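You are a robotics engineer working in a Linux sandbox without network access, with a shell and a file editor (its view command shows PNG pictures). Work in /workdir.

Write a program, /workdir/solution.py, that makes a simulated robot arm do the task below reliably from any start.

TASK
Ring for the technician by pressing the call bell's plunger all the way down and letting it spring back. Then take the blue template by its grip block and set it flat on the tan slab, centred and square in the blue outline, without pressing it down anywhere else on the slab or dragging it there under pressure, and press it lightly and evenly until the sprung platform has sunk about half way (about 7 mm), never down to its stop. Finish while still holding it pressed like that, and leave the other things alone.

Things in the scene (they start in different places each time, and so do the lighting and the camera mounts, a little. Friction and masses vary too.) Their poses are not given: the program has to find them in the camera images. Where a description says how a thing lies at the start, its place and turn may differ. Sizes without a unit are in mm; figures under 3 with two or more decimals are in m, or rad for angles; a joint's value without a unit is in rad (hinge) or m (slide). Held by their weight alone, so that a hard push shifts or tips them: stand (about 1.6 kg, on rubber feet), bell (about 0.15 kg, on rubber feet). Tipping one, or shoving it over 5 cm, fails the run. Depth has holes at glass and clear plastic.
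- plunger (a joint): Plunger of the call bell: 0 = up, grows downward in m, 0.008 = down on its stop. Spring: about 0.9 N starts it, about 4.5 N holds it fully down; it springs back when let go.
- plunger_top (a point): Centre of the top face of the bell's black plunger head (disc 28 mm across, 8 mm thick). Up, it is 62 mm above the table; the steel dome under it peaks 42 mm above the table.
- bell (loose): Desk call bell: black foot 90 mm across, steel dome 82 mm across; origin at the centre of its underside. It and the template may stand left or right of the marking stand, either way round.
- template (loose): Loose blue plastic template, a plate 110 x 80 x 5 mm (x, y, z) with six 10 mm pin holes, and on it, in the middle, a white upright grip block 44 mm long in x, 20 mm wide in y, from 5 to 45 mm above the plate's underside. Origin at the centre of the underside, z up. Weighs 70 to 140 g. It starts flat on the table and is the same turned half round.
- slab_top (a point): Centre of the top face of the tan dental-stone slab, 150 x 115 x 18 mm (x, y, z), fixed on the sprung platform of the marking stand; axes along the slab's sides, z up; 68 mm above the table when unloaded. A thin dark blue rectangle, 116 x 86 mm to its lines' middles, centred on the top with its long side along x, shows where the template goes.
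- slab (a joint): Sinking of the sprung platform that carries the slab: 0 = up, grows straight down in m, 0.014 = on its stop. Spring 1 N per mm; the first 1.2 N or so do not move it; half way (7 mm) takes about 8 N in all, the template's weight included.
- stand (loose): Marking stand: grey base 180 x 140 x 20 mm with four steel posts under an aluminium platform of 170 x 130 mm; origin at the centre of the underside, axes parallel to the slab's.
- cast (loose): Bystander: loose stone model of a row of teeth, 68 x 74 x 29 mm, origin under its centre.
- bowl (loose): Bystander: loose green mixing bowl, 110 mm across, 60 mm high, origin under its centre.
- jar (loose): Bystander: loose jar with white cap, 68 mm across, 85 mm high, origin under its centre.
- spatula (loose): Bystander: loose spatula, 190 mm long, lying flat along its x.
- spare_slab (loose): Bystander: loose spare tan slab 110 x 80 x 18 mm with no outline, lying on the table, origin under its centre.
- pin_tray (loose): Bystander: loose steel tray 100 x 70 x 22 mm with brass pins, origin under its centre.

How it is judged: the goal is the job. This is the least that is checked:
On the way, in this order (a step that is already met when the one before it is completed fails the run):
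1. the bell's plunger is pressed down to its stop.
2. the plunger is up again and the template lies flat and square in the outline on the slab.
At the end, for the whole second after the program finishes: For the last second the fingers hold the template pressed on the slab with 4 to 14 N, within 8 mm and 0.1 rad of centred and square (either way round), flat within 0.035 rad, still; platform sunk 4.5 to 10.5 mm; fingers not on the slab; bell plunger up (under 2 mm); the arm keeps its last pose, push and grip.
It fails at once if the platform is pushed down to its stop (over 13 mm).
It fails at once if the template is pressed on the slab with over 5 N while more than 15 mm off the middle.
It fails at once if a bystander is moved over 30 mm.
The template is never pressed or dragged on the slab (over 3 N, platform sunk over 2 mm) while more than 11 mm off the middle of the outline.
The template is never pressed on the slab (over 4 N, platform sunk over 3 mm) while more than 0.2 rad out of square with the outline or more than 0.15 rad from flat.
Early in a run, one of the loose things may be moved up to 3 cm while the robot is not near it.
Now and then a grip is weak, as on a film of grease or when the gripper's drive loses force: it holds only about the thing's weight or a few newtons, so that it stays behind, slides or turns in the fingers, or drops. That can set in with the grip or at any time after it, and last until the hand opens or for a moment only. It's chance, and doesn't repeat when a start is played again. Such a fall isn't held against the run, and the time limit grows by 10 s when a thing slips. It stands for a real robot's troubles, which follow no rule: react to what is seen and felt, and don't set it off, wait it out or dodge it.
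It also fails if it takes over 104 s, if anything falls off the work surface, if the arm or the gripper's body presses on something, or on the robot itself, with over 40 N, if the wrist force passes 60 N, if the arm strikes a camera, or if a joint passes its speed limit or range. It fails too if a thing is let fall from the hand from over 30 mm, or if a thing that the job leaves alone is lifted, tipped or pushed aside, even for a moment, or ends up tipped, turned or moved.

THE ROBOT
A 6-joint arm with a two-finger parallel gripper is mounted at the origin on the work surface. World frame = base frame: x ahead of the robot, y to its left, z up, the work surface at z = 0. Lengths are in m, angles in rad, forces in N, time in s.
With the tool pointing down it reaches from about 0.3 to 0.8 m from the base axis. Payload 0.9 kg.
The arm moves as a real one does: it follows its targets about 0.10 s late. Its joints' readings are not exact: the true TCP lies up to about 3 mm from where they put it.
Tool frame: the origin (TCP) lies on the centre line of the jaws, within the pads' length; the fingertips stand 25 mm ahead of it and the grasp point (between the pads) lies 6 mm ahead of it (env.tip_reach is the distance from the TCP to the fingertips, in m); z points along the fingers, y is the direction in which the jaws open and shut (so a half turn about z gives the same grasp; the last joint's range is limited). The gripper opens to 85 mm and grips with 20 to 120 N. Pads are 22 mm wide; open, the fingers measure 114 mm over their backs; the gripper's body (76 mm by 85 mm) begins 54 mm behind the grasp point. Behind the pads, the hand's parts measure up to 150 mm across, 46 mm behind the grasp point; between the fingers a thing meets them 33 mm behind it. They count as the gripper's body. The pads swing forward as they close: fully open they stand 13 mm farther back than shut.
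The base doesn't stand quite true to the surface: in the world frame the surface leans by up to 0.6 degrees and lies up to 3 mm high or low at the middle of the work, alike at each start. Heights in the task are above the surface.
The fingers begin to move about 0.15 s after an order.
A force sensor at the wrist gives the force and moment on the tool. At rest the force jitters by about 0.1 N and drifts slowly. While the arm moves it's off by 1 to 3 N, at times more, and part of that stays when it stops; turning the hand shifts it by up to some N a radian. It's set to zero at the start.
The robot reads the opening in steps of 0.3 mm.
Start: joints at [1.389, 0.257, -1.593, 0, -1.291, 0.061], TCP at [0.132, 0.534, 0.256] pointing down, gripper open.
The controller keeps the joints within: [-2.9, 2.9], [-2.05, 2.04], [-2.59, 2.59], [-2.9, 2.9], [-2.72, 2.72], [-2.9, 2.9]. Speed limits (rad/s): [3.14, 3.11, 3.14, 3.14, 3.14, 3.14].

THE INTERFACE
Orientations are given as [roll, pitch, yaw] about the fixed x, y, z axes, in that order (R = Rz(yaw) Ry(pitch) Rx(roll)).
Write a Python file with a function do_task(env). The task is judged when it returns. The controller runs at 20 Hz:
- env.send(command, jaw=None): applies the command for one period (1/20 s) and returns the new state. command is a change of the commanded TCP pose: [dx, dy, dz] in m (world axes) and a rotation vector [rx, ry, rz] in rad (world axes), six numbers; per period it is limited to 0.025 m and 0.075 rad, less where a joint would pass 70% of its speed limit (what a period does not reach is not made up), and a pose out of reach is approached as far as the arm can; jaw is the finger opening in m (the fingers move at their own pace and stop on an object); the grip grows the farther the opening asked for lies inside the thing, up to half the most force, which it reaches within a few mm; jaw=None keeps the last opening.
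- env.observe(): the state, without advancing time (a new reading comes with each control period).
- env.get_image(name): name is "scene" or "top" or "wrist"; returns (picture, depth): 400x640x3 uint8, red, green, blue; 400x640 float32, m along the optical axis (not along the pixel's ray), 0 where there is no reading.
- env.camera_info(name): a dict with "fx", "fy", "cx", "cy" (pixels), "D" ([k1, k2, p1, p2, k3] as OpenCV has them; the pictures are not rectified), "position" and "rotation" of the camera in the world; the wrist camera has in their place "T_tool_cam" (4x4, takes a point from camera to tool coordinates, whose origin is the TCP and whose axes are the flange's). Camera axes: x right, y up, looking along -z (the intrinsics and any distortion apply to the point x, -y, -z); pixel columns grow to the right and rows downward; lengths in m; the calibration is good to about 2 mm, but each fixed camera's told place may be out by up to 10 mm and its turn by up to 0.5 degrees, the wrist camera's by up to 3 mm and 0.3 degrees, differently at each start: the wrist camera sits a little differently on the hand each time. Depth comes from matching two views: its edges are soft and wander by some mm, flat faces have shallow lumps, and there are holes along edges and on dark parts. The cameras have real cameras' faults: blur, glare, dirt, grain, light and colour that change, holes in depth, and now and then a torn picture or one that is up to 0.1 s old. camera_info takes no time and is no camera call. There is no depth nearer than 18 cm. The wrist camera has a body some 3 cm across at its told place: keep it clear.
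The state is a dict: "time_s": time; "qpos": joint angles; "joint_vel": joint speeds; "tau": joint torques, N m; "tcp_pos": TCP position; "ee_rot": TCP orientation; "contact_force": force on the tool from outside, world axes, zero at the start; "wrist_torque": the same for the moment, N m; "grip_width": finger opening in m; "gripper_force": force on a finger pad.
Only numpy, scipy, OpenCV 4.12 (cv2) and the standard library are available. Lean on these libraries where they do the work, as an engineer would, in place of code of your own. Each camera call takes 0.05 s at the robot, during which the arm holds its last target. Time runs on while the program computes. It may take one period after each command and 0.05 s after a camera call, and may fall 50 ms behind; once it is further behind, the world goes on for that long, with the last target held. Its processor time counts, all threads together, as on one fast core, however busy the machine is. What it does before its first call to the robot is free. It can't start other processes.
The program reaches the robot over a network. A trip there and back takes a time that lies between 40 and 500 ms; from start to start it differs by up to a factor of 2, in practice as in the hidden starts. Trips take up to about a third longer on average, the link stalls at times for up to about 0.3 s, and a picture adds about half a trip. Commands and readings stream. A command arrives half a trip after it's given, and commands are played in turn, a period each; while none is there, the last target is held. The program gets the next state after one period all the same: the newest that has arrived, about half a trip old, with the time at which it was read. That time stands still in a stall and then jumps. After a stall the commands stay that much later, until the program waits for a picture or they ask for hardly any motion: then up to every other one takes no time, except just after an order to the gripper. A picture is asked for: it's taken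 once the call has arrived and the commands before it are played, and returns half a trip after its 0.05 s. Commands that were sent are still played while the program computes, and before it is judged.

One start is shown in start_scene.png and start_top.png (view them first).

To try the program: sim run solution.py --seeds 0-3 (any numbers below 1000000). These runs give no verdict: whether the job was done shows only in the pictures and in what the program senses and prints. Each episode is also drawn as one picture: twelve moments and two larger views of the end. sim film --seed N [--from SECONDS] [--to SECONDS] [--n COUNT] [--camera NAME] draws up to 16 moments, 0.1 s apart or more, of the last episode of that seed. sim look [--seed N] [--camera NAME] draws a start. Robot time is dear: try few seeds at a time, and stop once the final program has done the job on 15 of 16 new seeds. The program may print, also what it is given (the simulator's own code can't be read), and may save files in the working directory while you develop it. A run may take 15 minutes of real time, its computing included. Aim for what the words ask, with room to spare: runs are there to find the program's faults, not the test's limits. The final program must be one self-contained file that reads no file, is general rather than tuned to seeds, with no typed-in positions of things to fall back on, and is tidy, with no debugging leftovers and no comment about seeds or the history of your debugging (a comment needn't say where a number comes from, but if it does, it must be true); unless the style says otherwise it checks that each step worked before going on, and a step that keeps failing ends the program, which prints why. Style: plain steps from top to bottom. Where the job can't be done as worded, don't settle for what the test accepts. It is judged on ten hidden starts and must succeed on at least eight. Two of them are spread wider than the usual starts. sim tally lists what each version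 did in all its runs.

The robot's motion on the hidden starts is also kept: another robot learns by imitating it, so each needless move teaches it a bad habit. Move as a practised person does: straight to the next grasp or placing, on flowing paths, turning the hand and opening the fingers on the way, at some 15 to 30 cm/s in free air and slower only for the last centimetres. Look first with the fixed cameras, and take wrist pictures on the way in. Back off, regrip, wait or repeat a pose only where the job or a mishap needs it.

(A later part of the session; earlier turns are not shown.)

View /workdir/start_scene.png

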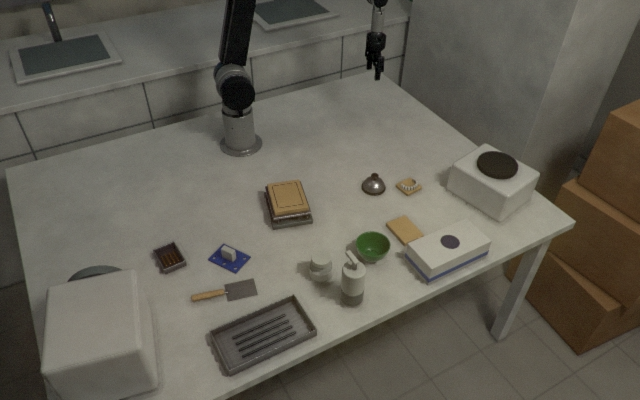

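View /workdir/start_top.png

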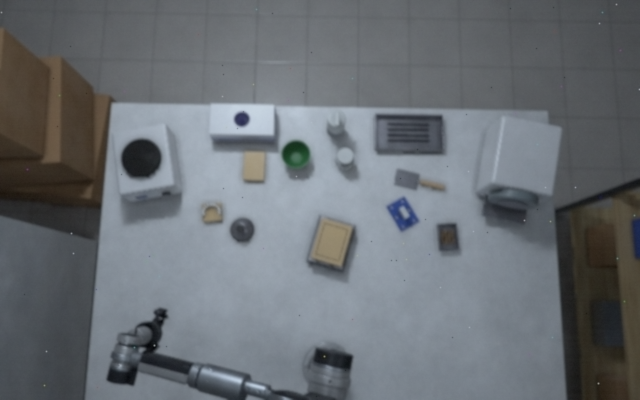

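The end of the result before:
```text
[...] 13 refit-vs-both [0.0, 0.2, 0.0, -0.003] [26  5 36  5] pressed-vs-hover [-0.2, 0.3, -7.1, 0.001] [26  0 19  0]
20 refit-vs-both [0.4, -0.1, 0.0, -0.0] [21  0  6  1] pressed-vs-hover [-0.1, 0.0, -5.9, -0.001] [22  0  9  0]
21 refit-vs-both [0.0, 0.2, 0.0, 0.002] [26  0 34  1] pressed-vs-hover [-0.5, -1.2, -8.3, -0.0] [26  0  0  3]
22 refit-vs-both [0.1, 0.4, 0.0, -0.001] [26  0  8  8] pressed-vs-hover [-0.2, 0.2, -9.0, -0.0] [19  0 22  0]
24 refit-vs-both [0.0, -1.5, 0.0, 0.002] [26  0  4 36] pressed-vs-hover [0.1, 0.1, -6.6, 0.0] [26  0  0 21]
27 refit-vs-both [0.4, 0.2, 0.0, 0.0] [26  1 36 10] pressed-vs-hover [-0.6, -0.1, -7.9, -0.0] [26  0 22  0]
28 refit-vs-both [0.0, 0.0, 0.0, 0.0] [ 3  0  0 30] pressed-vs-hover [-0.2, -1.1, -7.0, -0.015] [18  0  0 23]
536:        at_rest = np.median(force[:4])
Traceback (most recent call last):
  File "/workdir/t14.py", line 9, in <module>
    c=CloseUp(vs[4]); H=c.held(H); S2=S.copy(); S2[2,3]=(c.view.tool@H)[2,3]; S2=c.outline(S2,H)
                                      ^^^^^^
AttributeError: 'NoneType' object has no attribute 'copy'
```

```bash
cd /workdir; sim run solution.py --seeds 2000-2007
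```

```text
seed 2000: ran (18.02 s, 0.24 s of it while the program computed)
  peaks (forces smoothed over 0.04 s; joint_speed as a share of its limit): {'wrist_N': 10.76, 'joint_speed': 0.18}
  printed:
    Done: holding the template 1.5 mm off centre with 8.3 N.
seed 2001: ran (18.57 s, 0.25 s of it while the program computed)
  peaks (forces smoothed over 0.04 s; joint_speed as a share of its limit): {'wrist_N': 12.05, 'joint_speed': 0.24}
  printed:
    Done: holding the template 0.5 mm off centre with 7.9 N.
seed 2002: ran (19.16 s, 0.24 s of it while the program computed)
  peaks (forces smoothed over 0.04 s; joint_speed as a share of its limit): {'wrist_N': 9.5, 'joint_speed': 0.23}
  printed:
    Done: holding the template 1.3 mm off centre with 8.0 N.
seed 2003: ran (19.73 s, 0.24 s of it while the program computed)
  peaks (forces smoothed over 0.04 s; joint_speed as a share of its limit): {'wrist_N': 10.32, 'joint_speed': 0.2}
  printed:
    Done: holding the template 0.6 mm off centre with 8.7 N.
seed 2004: ran (19.67 s, 0.3 s of it while the program computed)
  peaks (forces smoothed over 0.04 s; joint_speed as a share of its limit): {'wrist_N': 11.61, 'joint_speed': 0.25}
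  printed:
    Done: holding the template 1.0 mm off centre with 8.4 N.
seed 2005: ran (18.46 s, 0.24 s of it while the program computed)
  peaks (forces smoothed over 0.04 s; joint_speed as a share of its limit): {'wrist_N': 12.76, 'joint_speed': 0.3}
  printed:
    Done: holding the template 2.0 mm off centre with 8.6 N.
seed 2006: ran (22.73 s, 0.3 s of it while the program computed)
  peaks (forces smoothed over 0.04 s; joint_speed as a share of its limit): {'wrist_N': 7.62, 'joint_speed': 0.39}
  printed:
    Done: holding the template 0.3 mm off centre with 8.2 N.
seed 2007: ran (18.54 s, 0.33 s of it while the program computed)
  peaks (forces smoothed over 0.04 s; joint_speed as a share of its limit): {'wrist_N': 12.41, 'joint_speed': 0.19}
  printed:
    Done: holding the template 0.5 mm off centre with 8.3 N.
seed 2000 drawn, picture: /workdir/pics/film_55_2000.png
seed 2001 drawn, picture: /workdir/pics/film_55_2001.png
seed 2002 drawn, picture: /workdir/pics/film_55_2002.png
seed 2003 drawn, picture: /workdir/pics/film_55_2003.png
seed 2004 drawn, picture: /workdir/pics/film_55_2004.png
seed 2005 drawn, picture: /workdir/pics/film_55_2005.png
seed 2006 drawn, picture: /workdir/pics/film_55_2006.png
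seed 2007 drawn, picture: /workdir/pics/film_55_2007.png
8 run
```

```bash
cd /workdir; sim run solution.py --seeds 2008-2015 | grep -v drawn; python3 - <<'E'
import cv2,glob,numpy as np
ims=[cv2.imread(glob.glob(f'pics/film_*_{s}.png')[0]) for s in range(2000,2016)]
w=[cv2.resize(i[675:,:600],(480,360)) for i in ims]
cv2.imwrite('a.png',np.vstack([np.hstack(w[i:i+4]) for i in range(0,16,4)]))
# first and last scene view, side by side
p=[cv2.resize(np.hstack([i[60:200,30:290],i[510:650,930:1190]]),None,fx=1.25,fy=1.25) for i in ims]
cv2.imwrite('b.png',np.vstack([np.hstack(p[i:i+2]) for i in range(0,16,2)]))
E
```

View /workdir/a.png

View /workdir/b.png

```text
seed 2008: ran (21.92 s, 0.34 s of it while the program computed)
  peaks (forces smoothed over 0.04 s; joint_speed as a share of its limit): {'wrist_N': 7.9, 'joint_speed': 0.32}
  printed:
    Done: holding the template 0.8 mm off centre with 8.5 N.
seed 2009: ran (21.28 s, 0.27 s of it while the program computed)
  peaks (forces smoothed over 0.04 s; joint_speed as a share of its limit): {'wrist_N': 9.85, 'joint_speed': 0.37}
  printed:
    Done: holding the template 0.7 mm off centre with 8.4 N.
seed 2010: ran (18.44 s, 0.31 s of it while the program computed)
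  peaks (forces smoothed over 0.04 s; joint_speed as a share of its limit): {'wrist_N': 13.11, 'joint_speed': 0.2}
  printed:
    Done: holding the template 1.3 mm off centre with 8.3 N.
seed 2011: ran (19.55 s, 0.31 s of it while the program computed)
  peaks (forces smoothed over 0.04 s; joint_speed as a share of its limit): {'wrist_N': 11.02, 'joint_speed': 0.28}
  printed:
    Done: holding the template 1.6 mm off centre with 8.1 N.
seed 2012: ran (20.87 s, 0.24 s of it while the program computed)
  peaks (forces smoothed over 0.04 s; joint_speed as a share of its limit): {'wrist_N': 14.37, 'joint_speed': 0.25}
  printed:
    Done: holding the template 0.6 mm off centre with 8.6 N.
seed 2013: ran (29.07 s, 0.24 s of it while the program computed)
  peaks (forces smoothed over 0.04 s; joint_speed as a share of its limit): {'wrist_N': 9.62, 'joint_speed': 0.24}
  printed:
    Done: holding the template 0.8 mm off centre with 8.4 N.
seed 2014: ran (19.09 s, 0.25 s of it while the program computed)
  peaks (forces smoothed over 0.04 s; joint_speed as a share of its limit): {'wrist_N': 8.5, 'joint_speed': 0.14}
  printed:
    Done: holding the template 0.5 mm off centre with 8.3 N.
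seed 2015: ran (21.8 s, 0.22 s of it while the program computed)
  peaks (forces smoothed over 0.04 s; joint_speed as a share of its limit): {'wrist_N': 9.9, 'joint_speed': 0.17}
  printed:
    Done: holding the template 1.9 mm off centre with 8.3 N.
8 run
```

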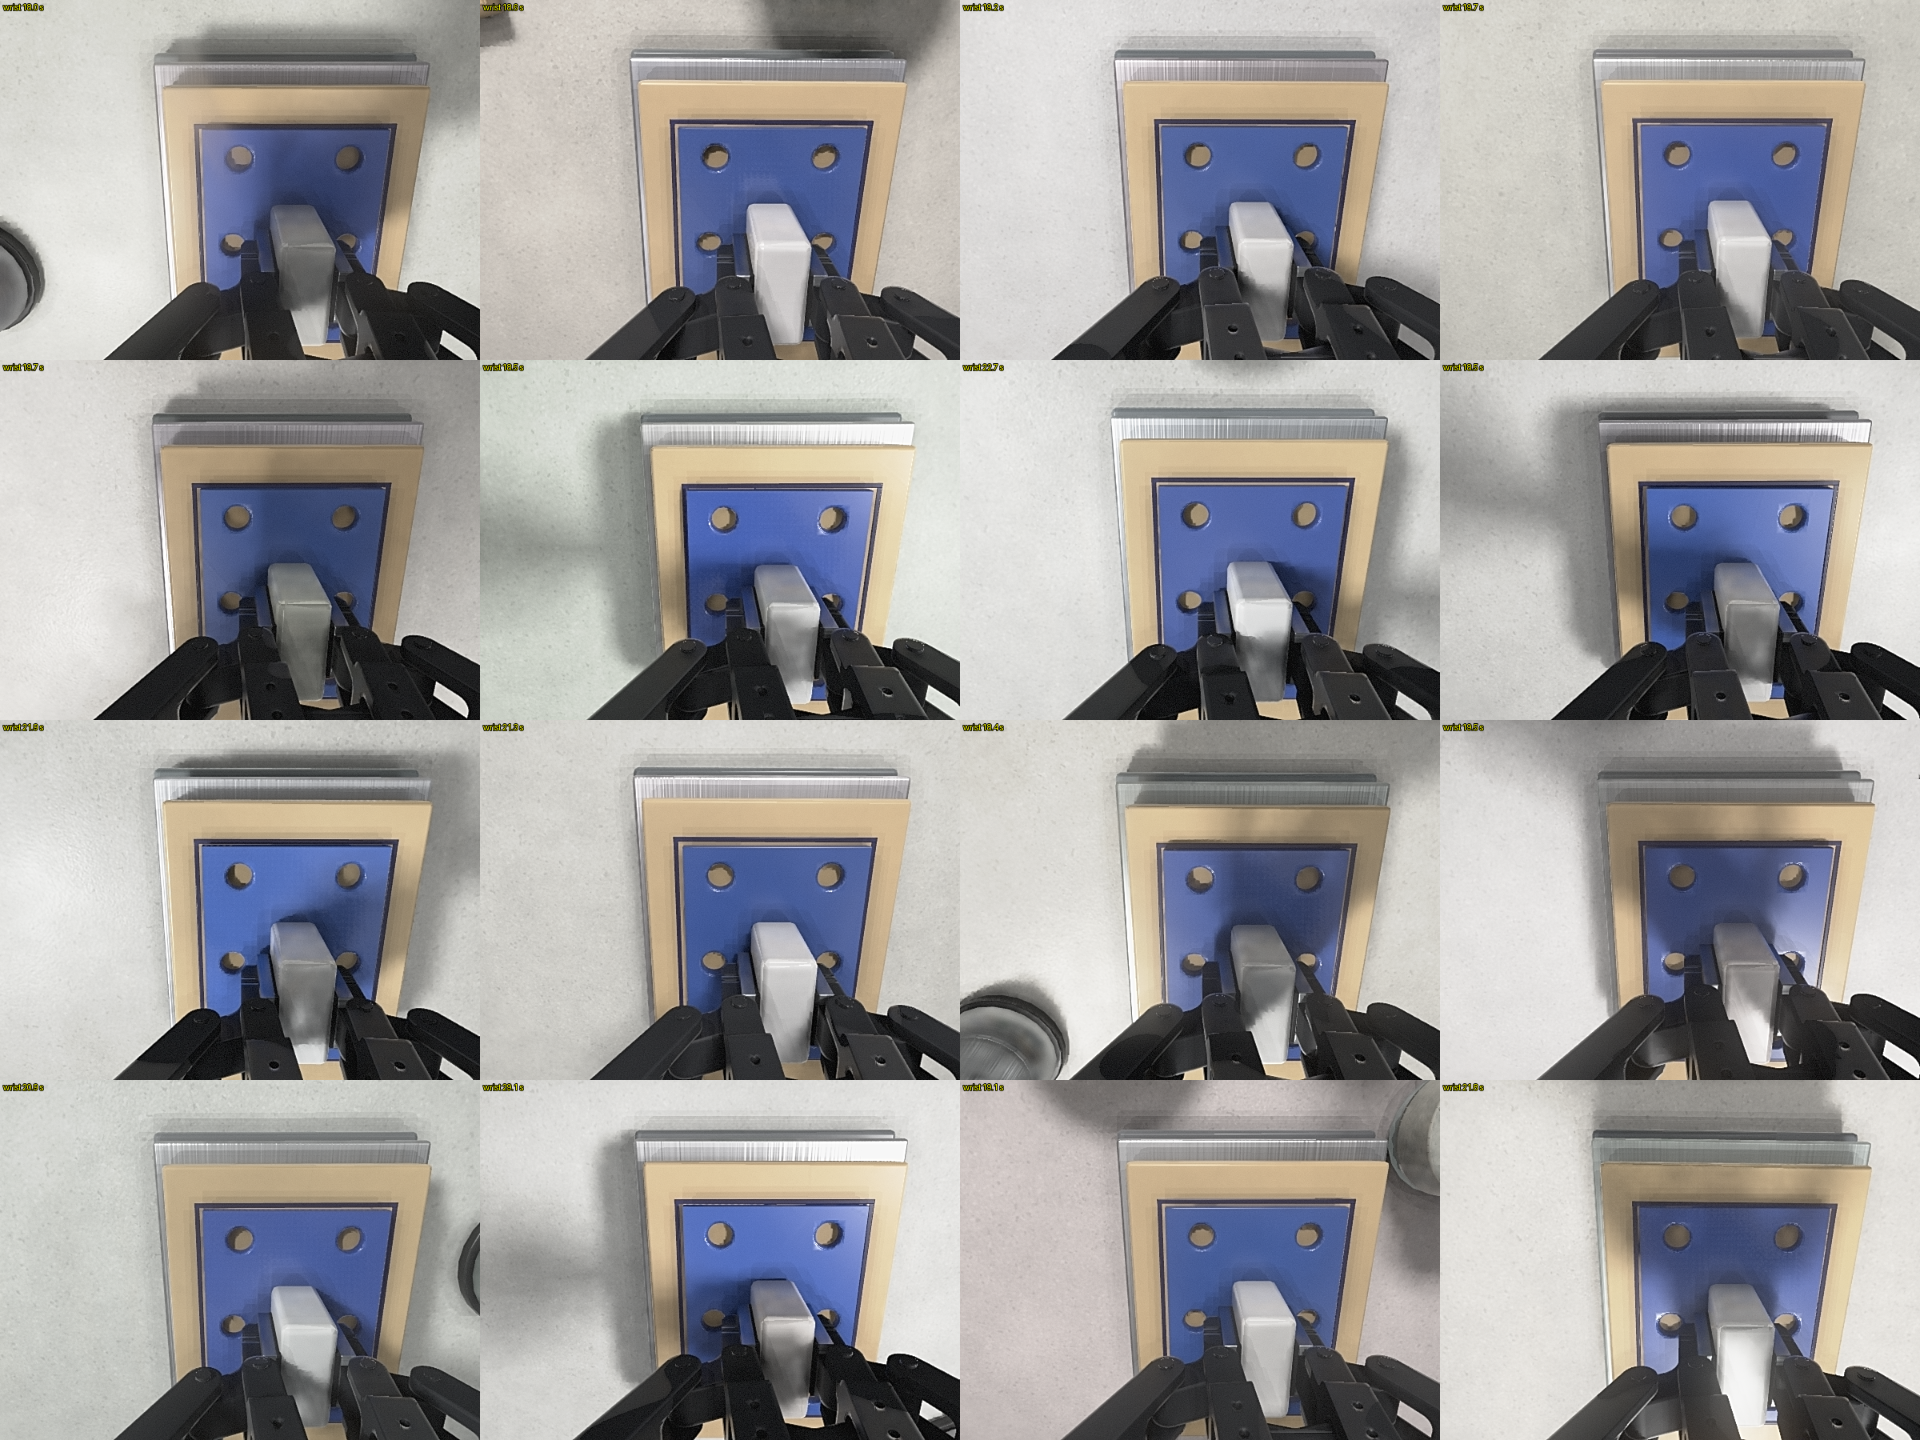

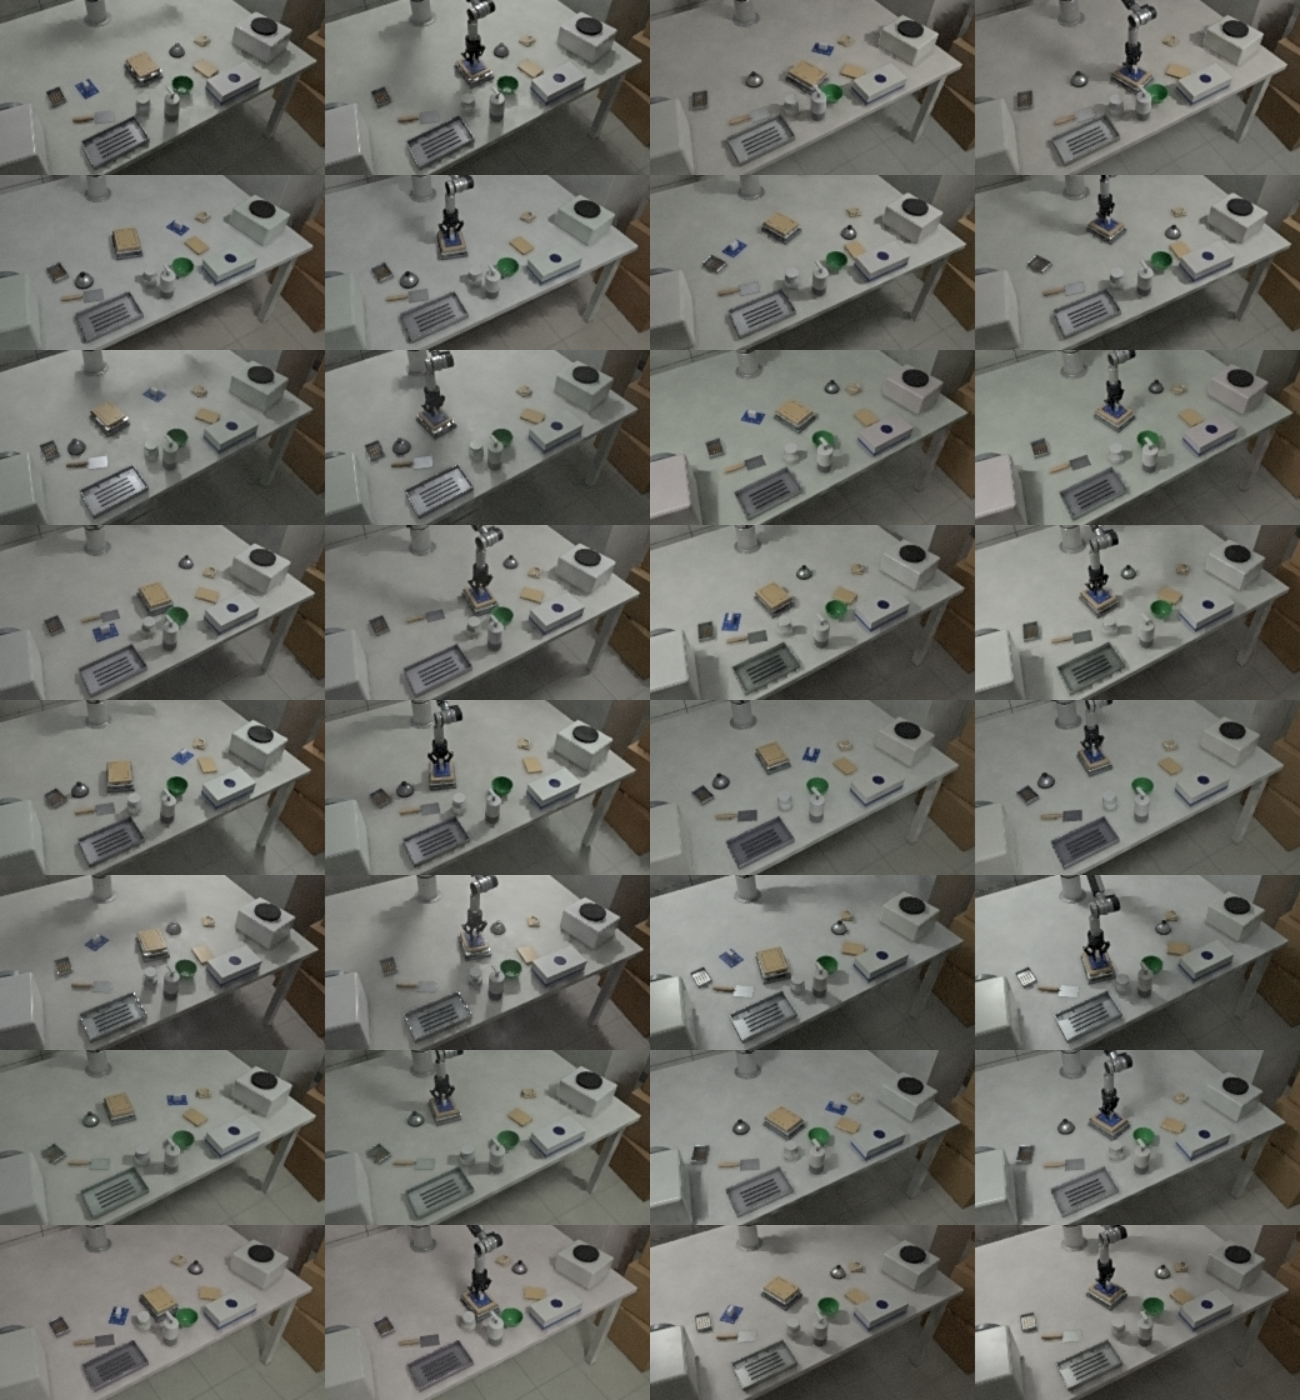

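```bash
cd /workdir; sim film --seed 2013 --from 13 --to 28 --n 16 --camera wrist; sim film --seed 2006 --from 9 --to 21 --n 16 --camera wrist; sim tally | tail -30
```

```text
picture: /workdir/pics/part_0_2013.png
picture: /workdir/pics/part_1_2006.png
versions 1-5: 26 runs
version 6, dev.py: 4 runs, on seeds 2-5; peak wrist force 22 N, highest fall 0 mm, largest shift of a thing to be left alone 0 mm
version 7, inj_stay.py: 1 runs, on seeds 6; peak wrist force 14 N, highest fall 0 mm, largest shift of a thing to be left alone 0 mm
version 8, inj_drop.py: 1 runs, on seeds 7; peak wrist force 10 N, highest fall 43 mm, largest shift of a thing to be left alone 0 mm
version 9, inj_turn.py: 1 runs, on seeds 8; peak wrist force 11 N, highest fall 0 mm, largest shift of a thing to be left alone 0 mm
version 10, inj_press.py: 1 runs, on seeds 9; peak wrist force 10 N, highest fall 0 mm, largest shift of a thing to be left alone 0 mm
version 11, inj_turn.py: 1 runs, on seeds 8; peak wrist force 13 N, highest fall 0 mm, largest shift of a thing to be left alone 0 mm
version 12, inj_turn.py: 1 runs, on seeds 10; peak wrist force 22 N, highest fall 1 mm, largest shift of a thing to be left alone 0 mm
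version 13, dev.py: 8 runs, on seeds 100-107; peak wrist force 15 N, highest fall 0 mm, largest shift of a thing to be left alone 0 mm
version 14, inj_off.py: 1 runs, on seeds 12; peak wrist force 10 N, highest fall 0 mm, largest shift of a thing to be left alone 0 mm
version 15, inj_off.py: 1 runs, on seeds 13; peak wrist force 11 N, highest fall 0 mm, largest shift of a thing to be left alone 0 mm
version 16, inj_drop.py: 1 runs, on seeds 14; peak wrist force 7 N, highest fall 35 mm, largest shift of a thing to be left alone 0 mm
version 17, solution.py as it stands: 16 runs, on seeds 2000-2015; peak wrist force 14 N, highest fall 1 mm, largest shift of a thing to be left alone 0 mm
```

View /workdir/pics/part_0_2013.png

View /workdir/pics/part_1_2006.png

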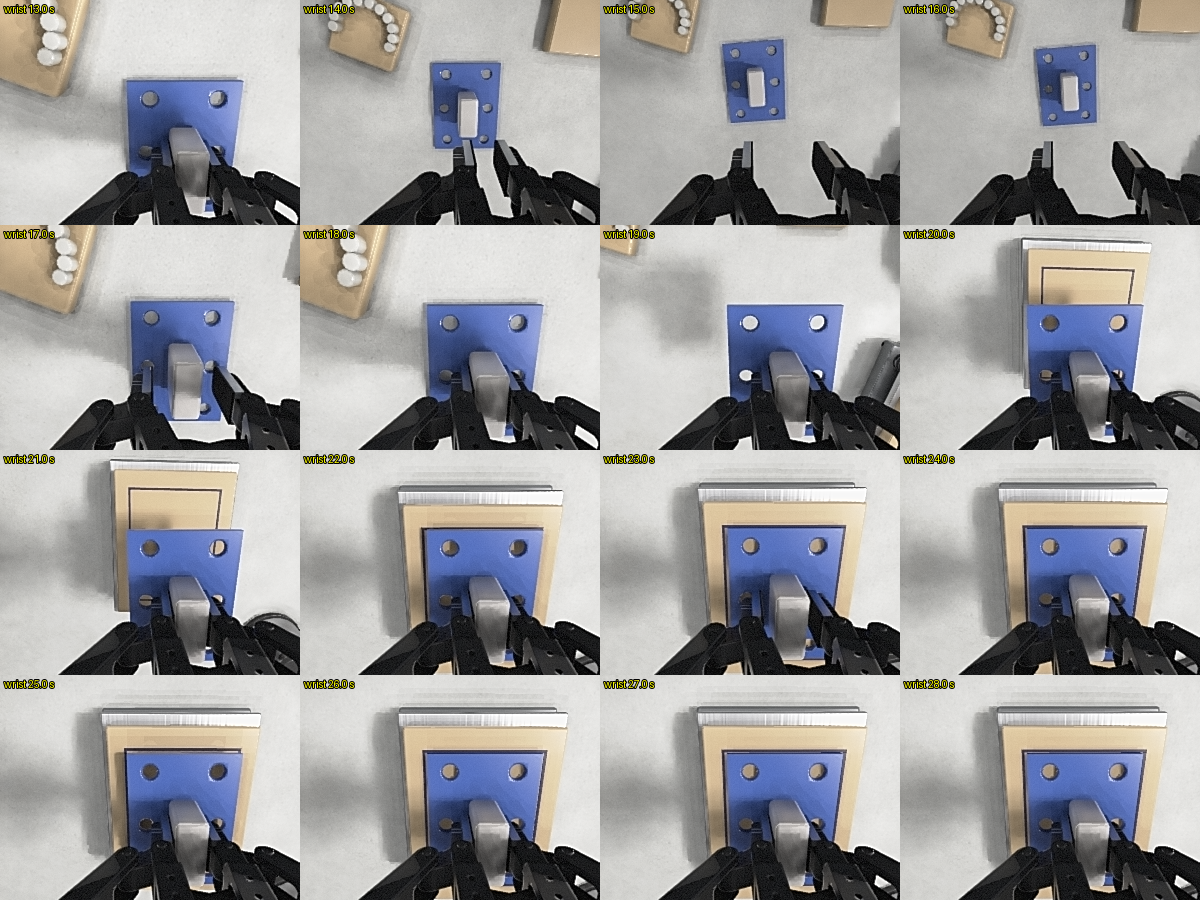

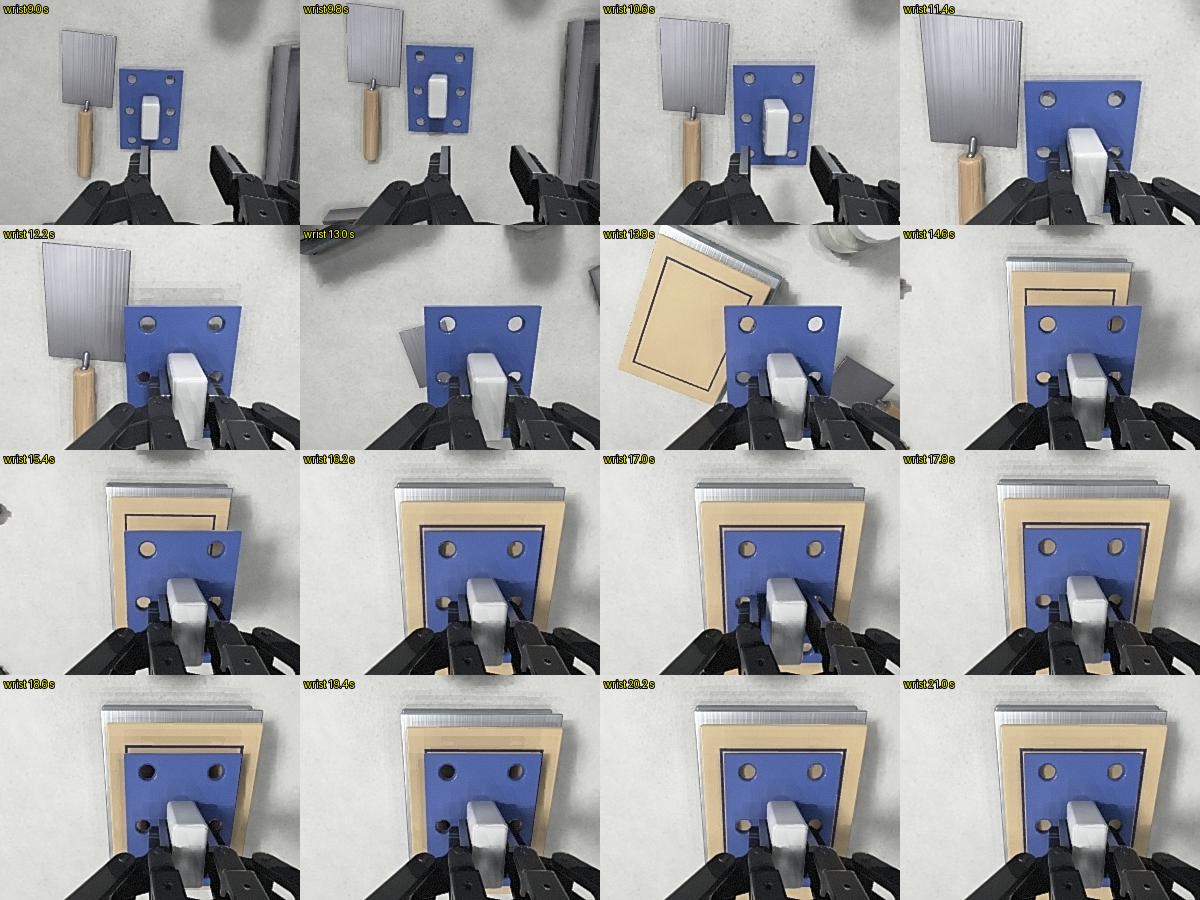

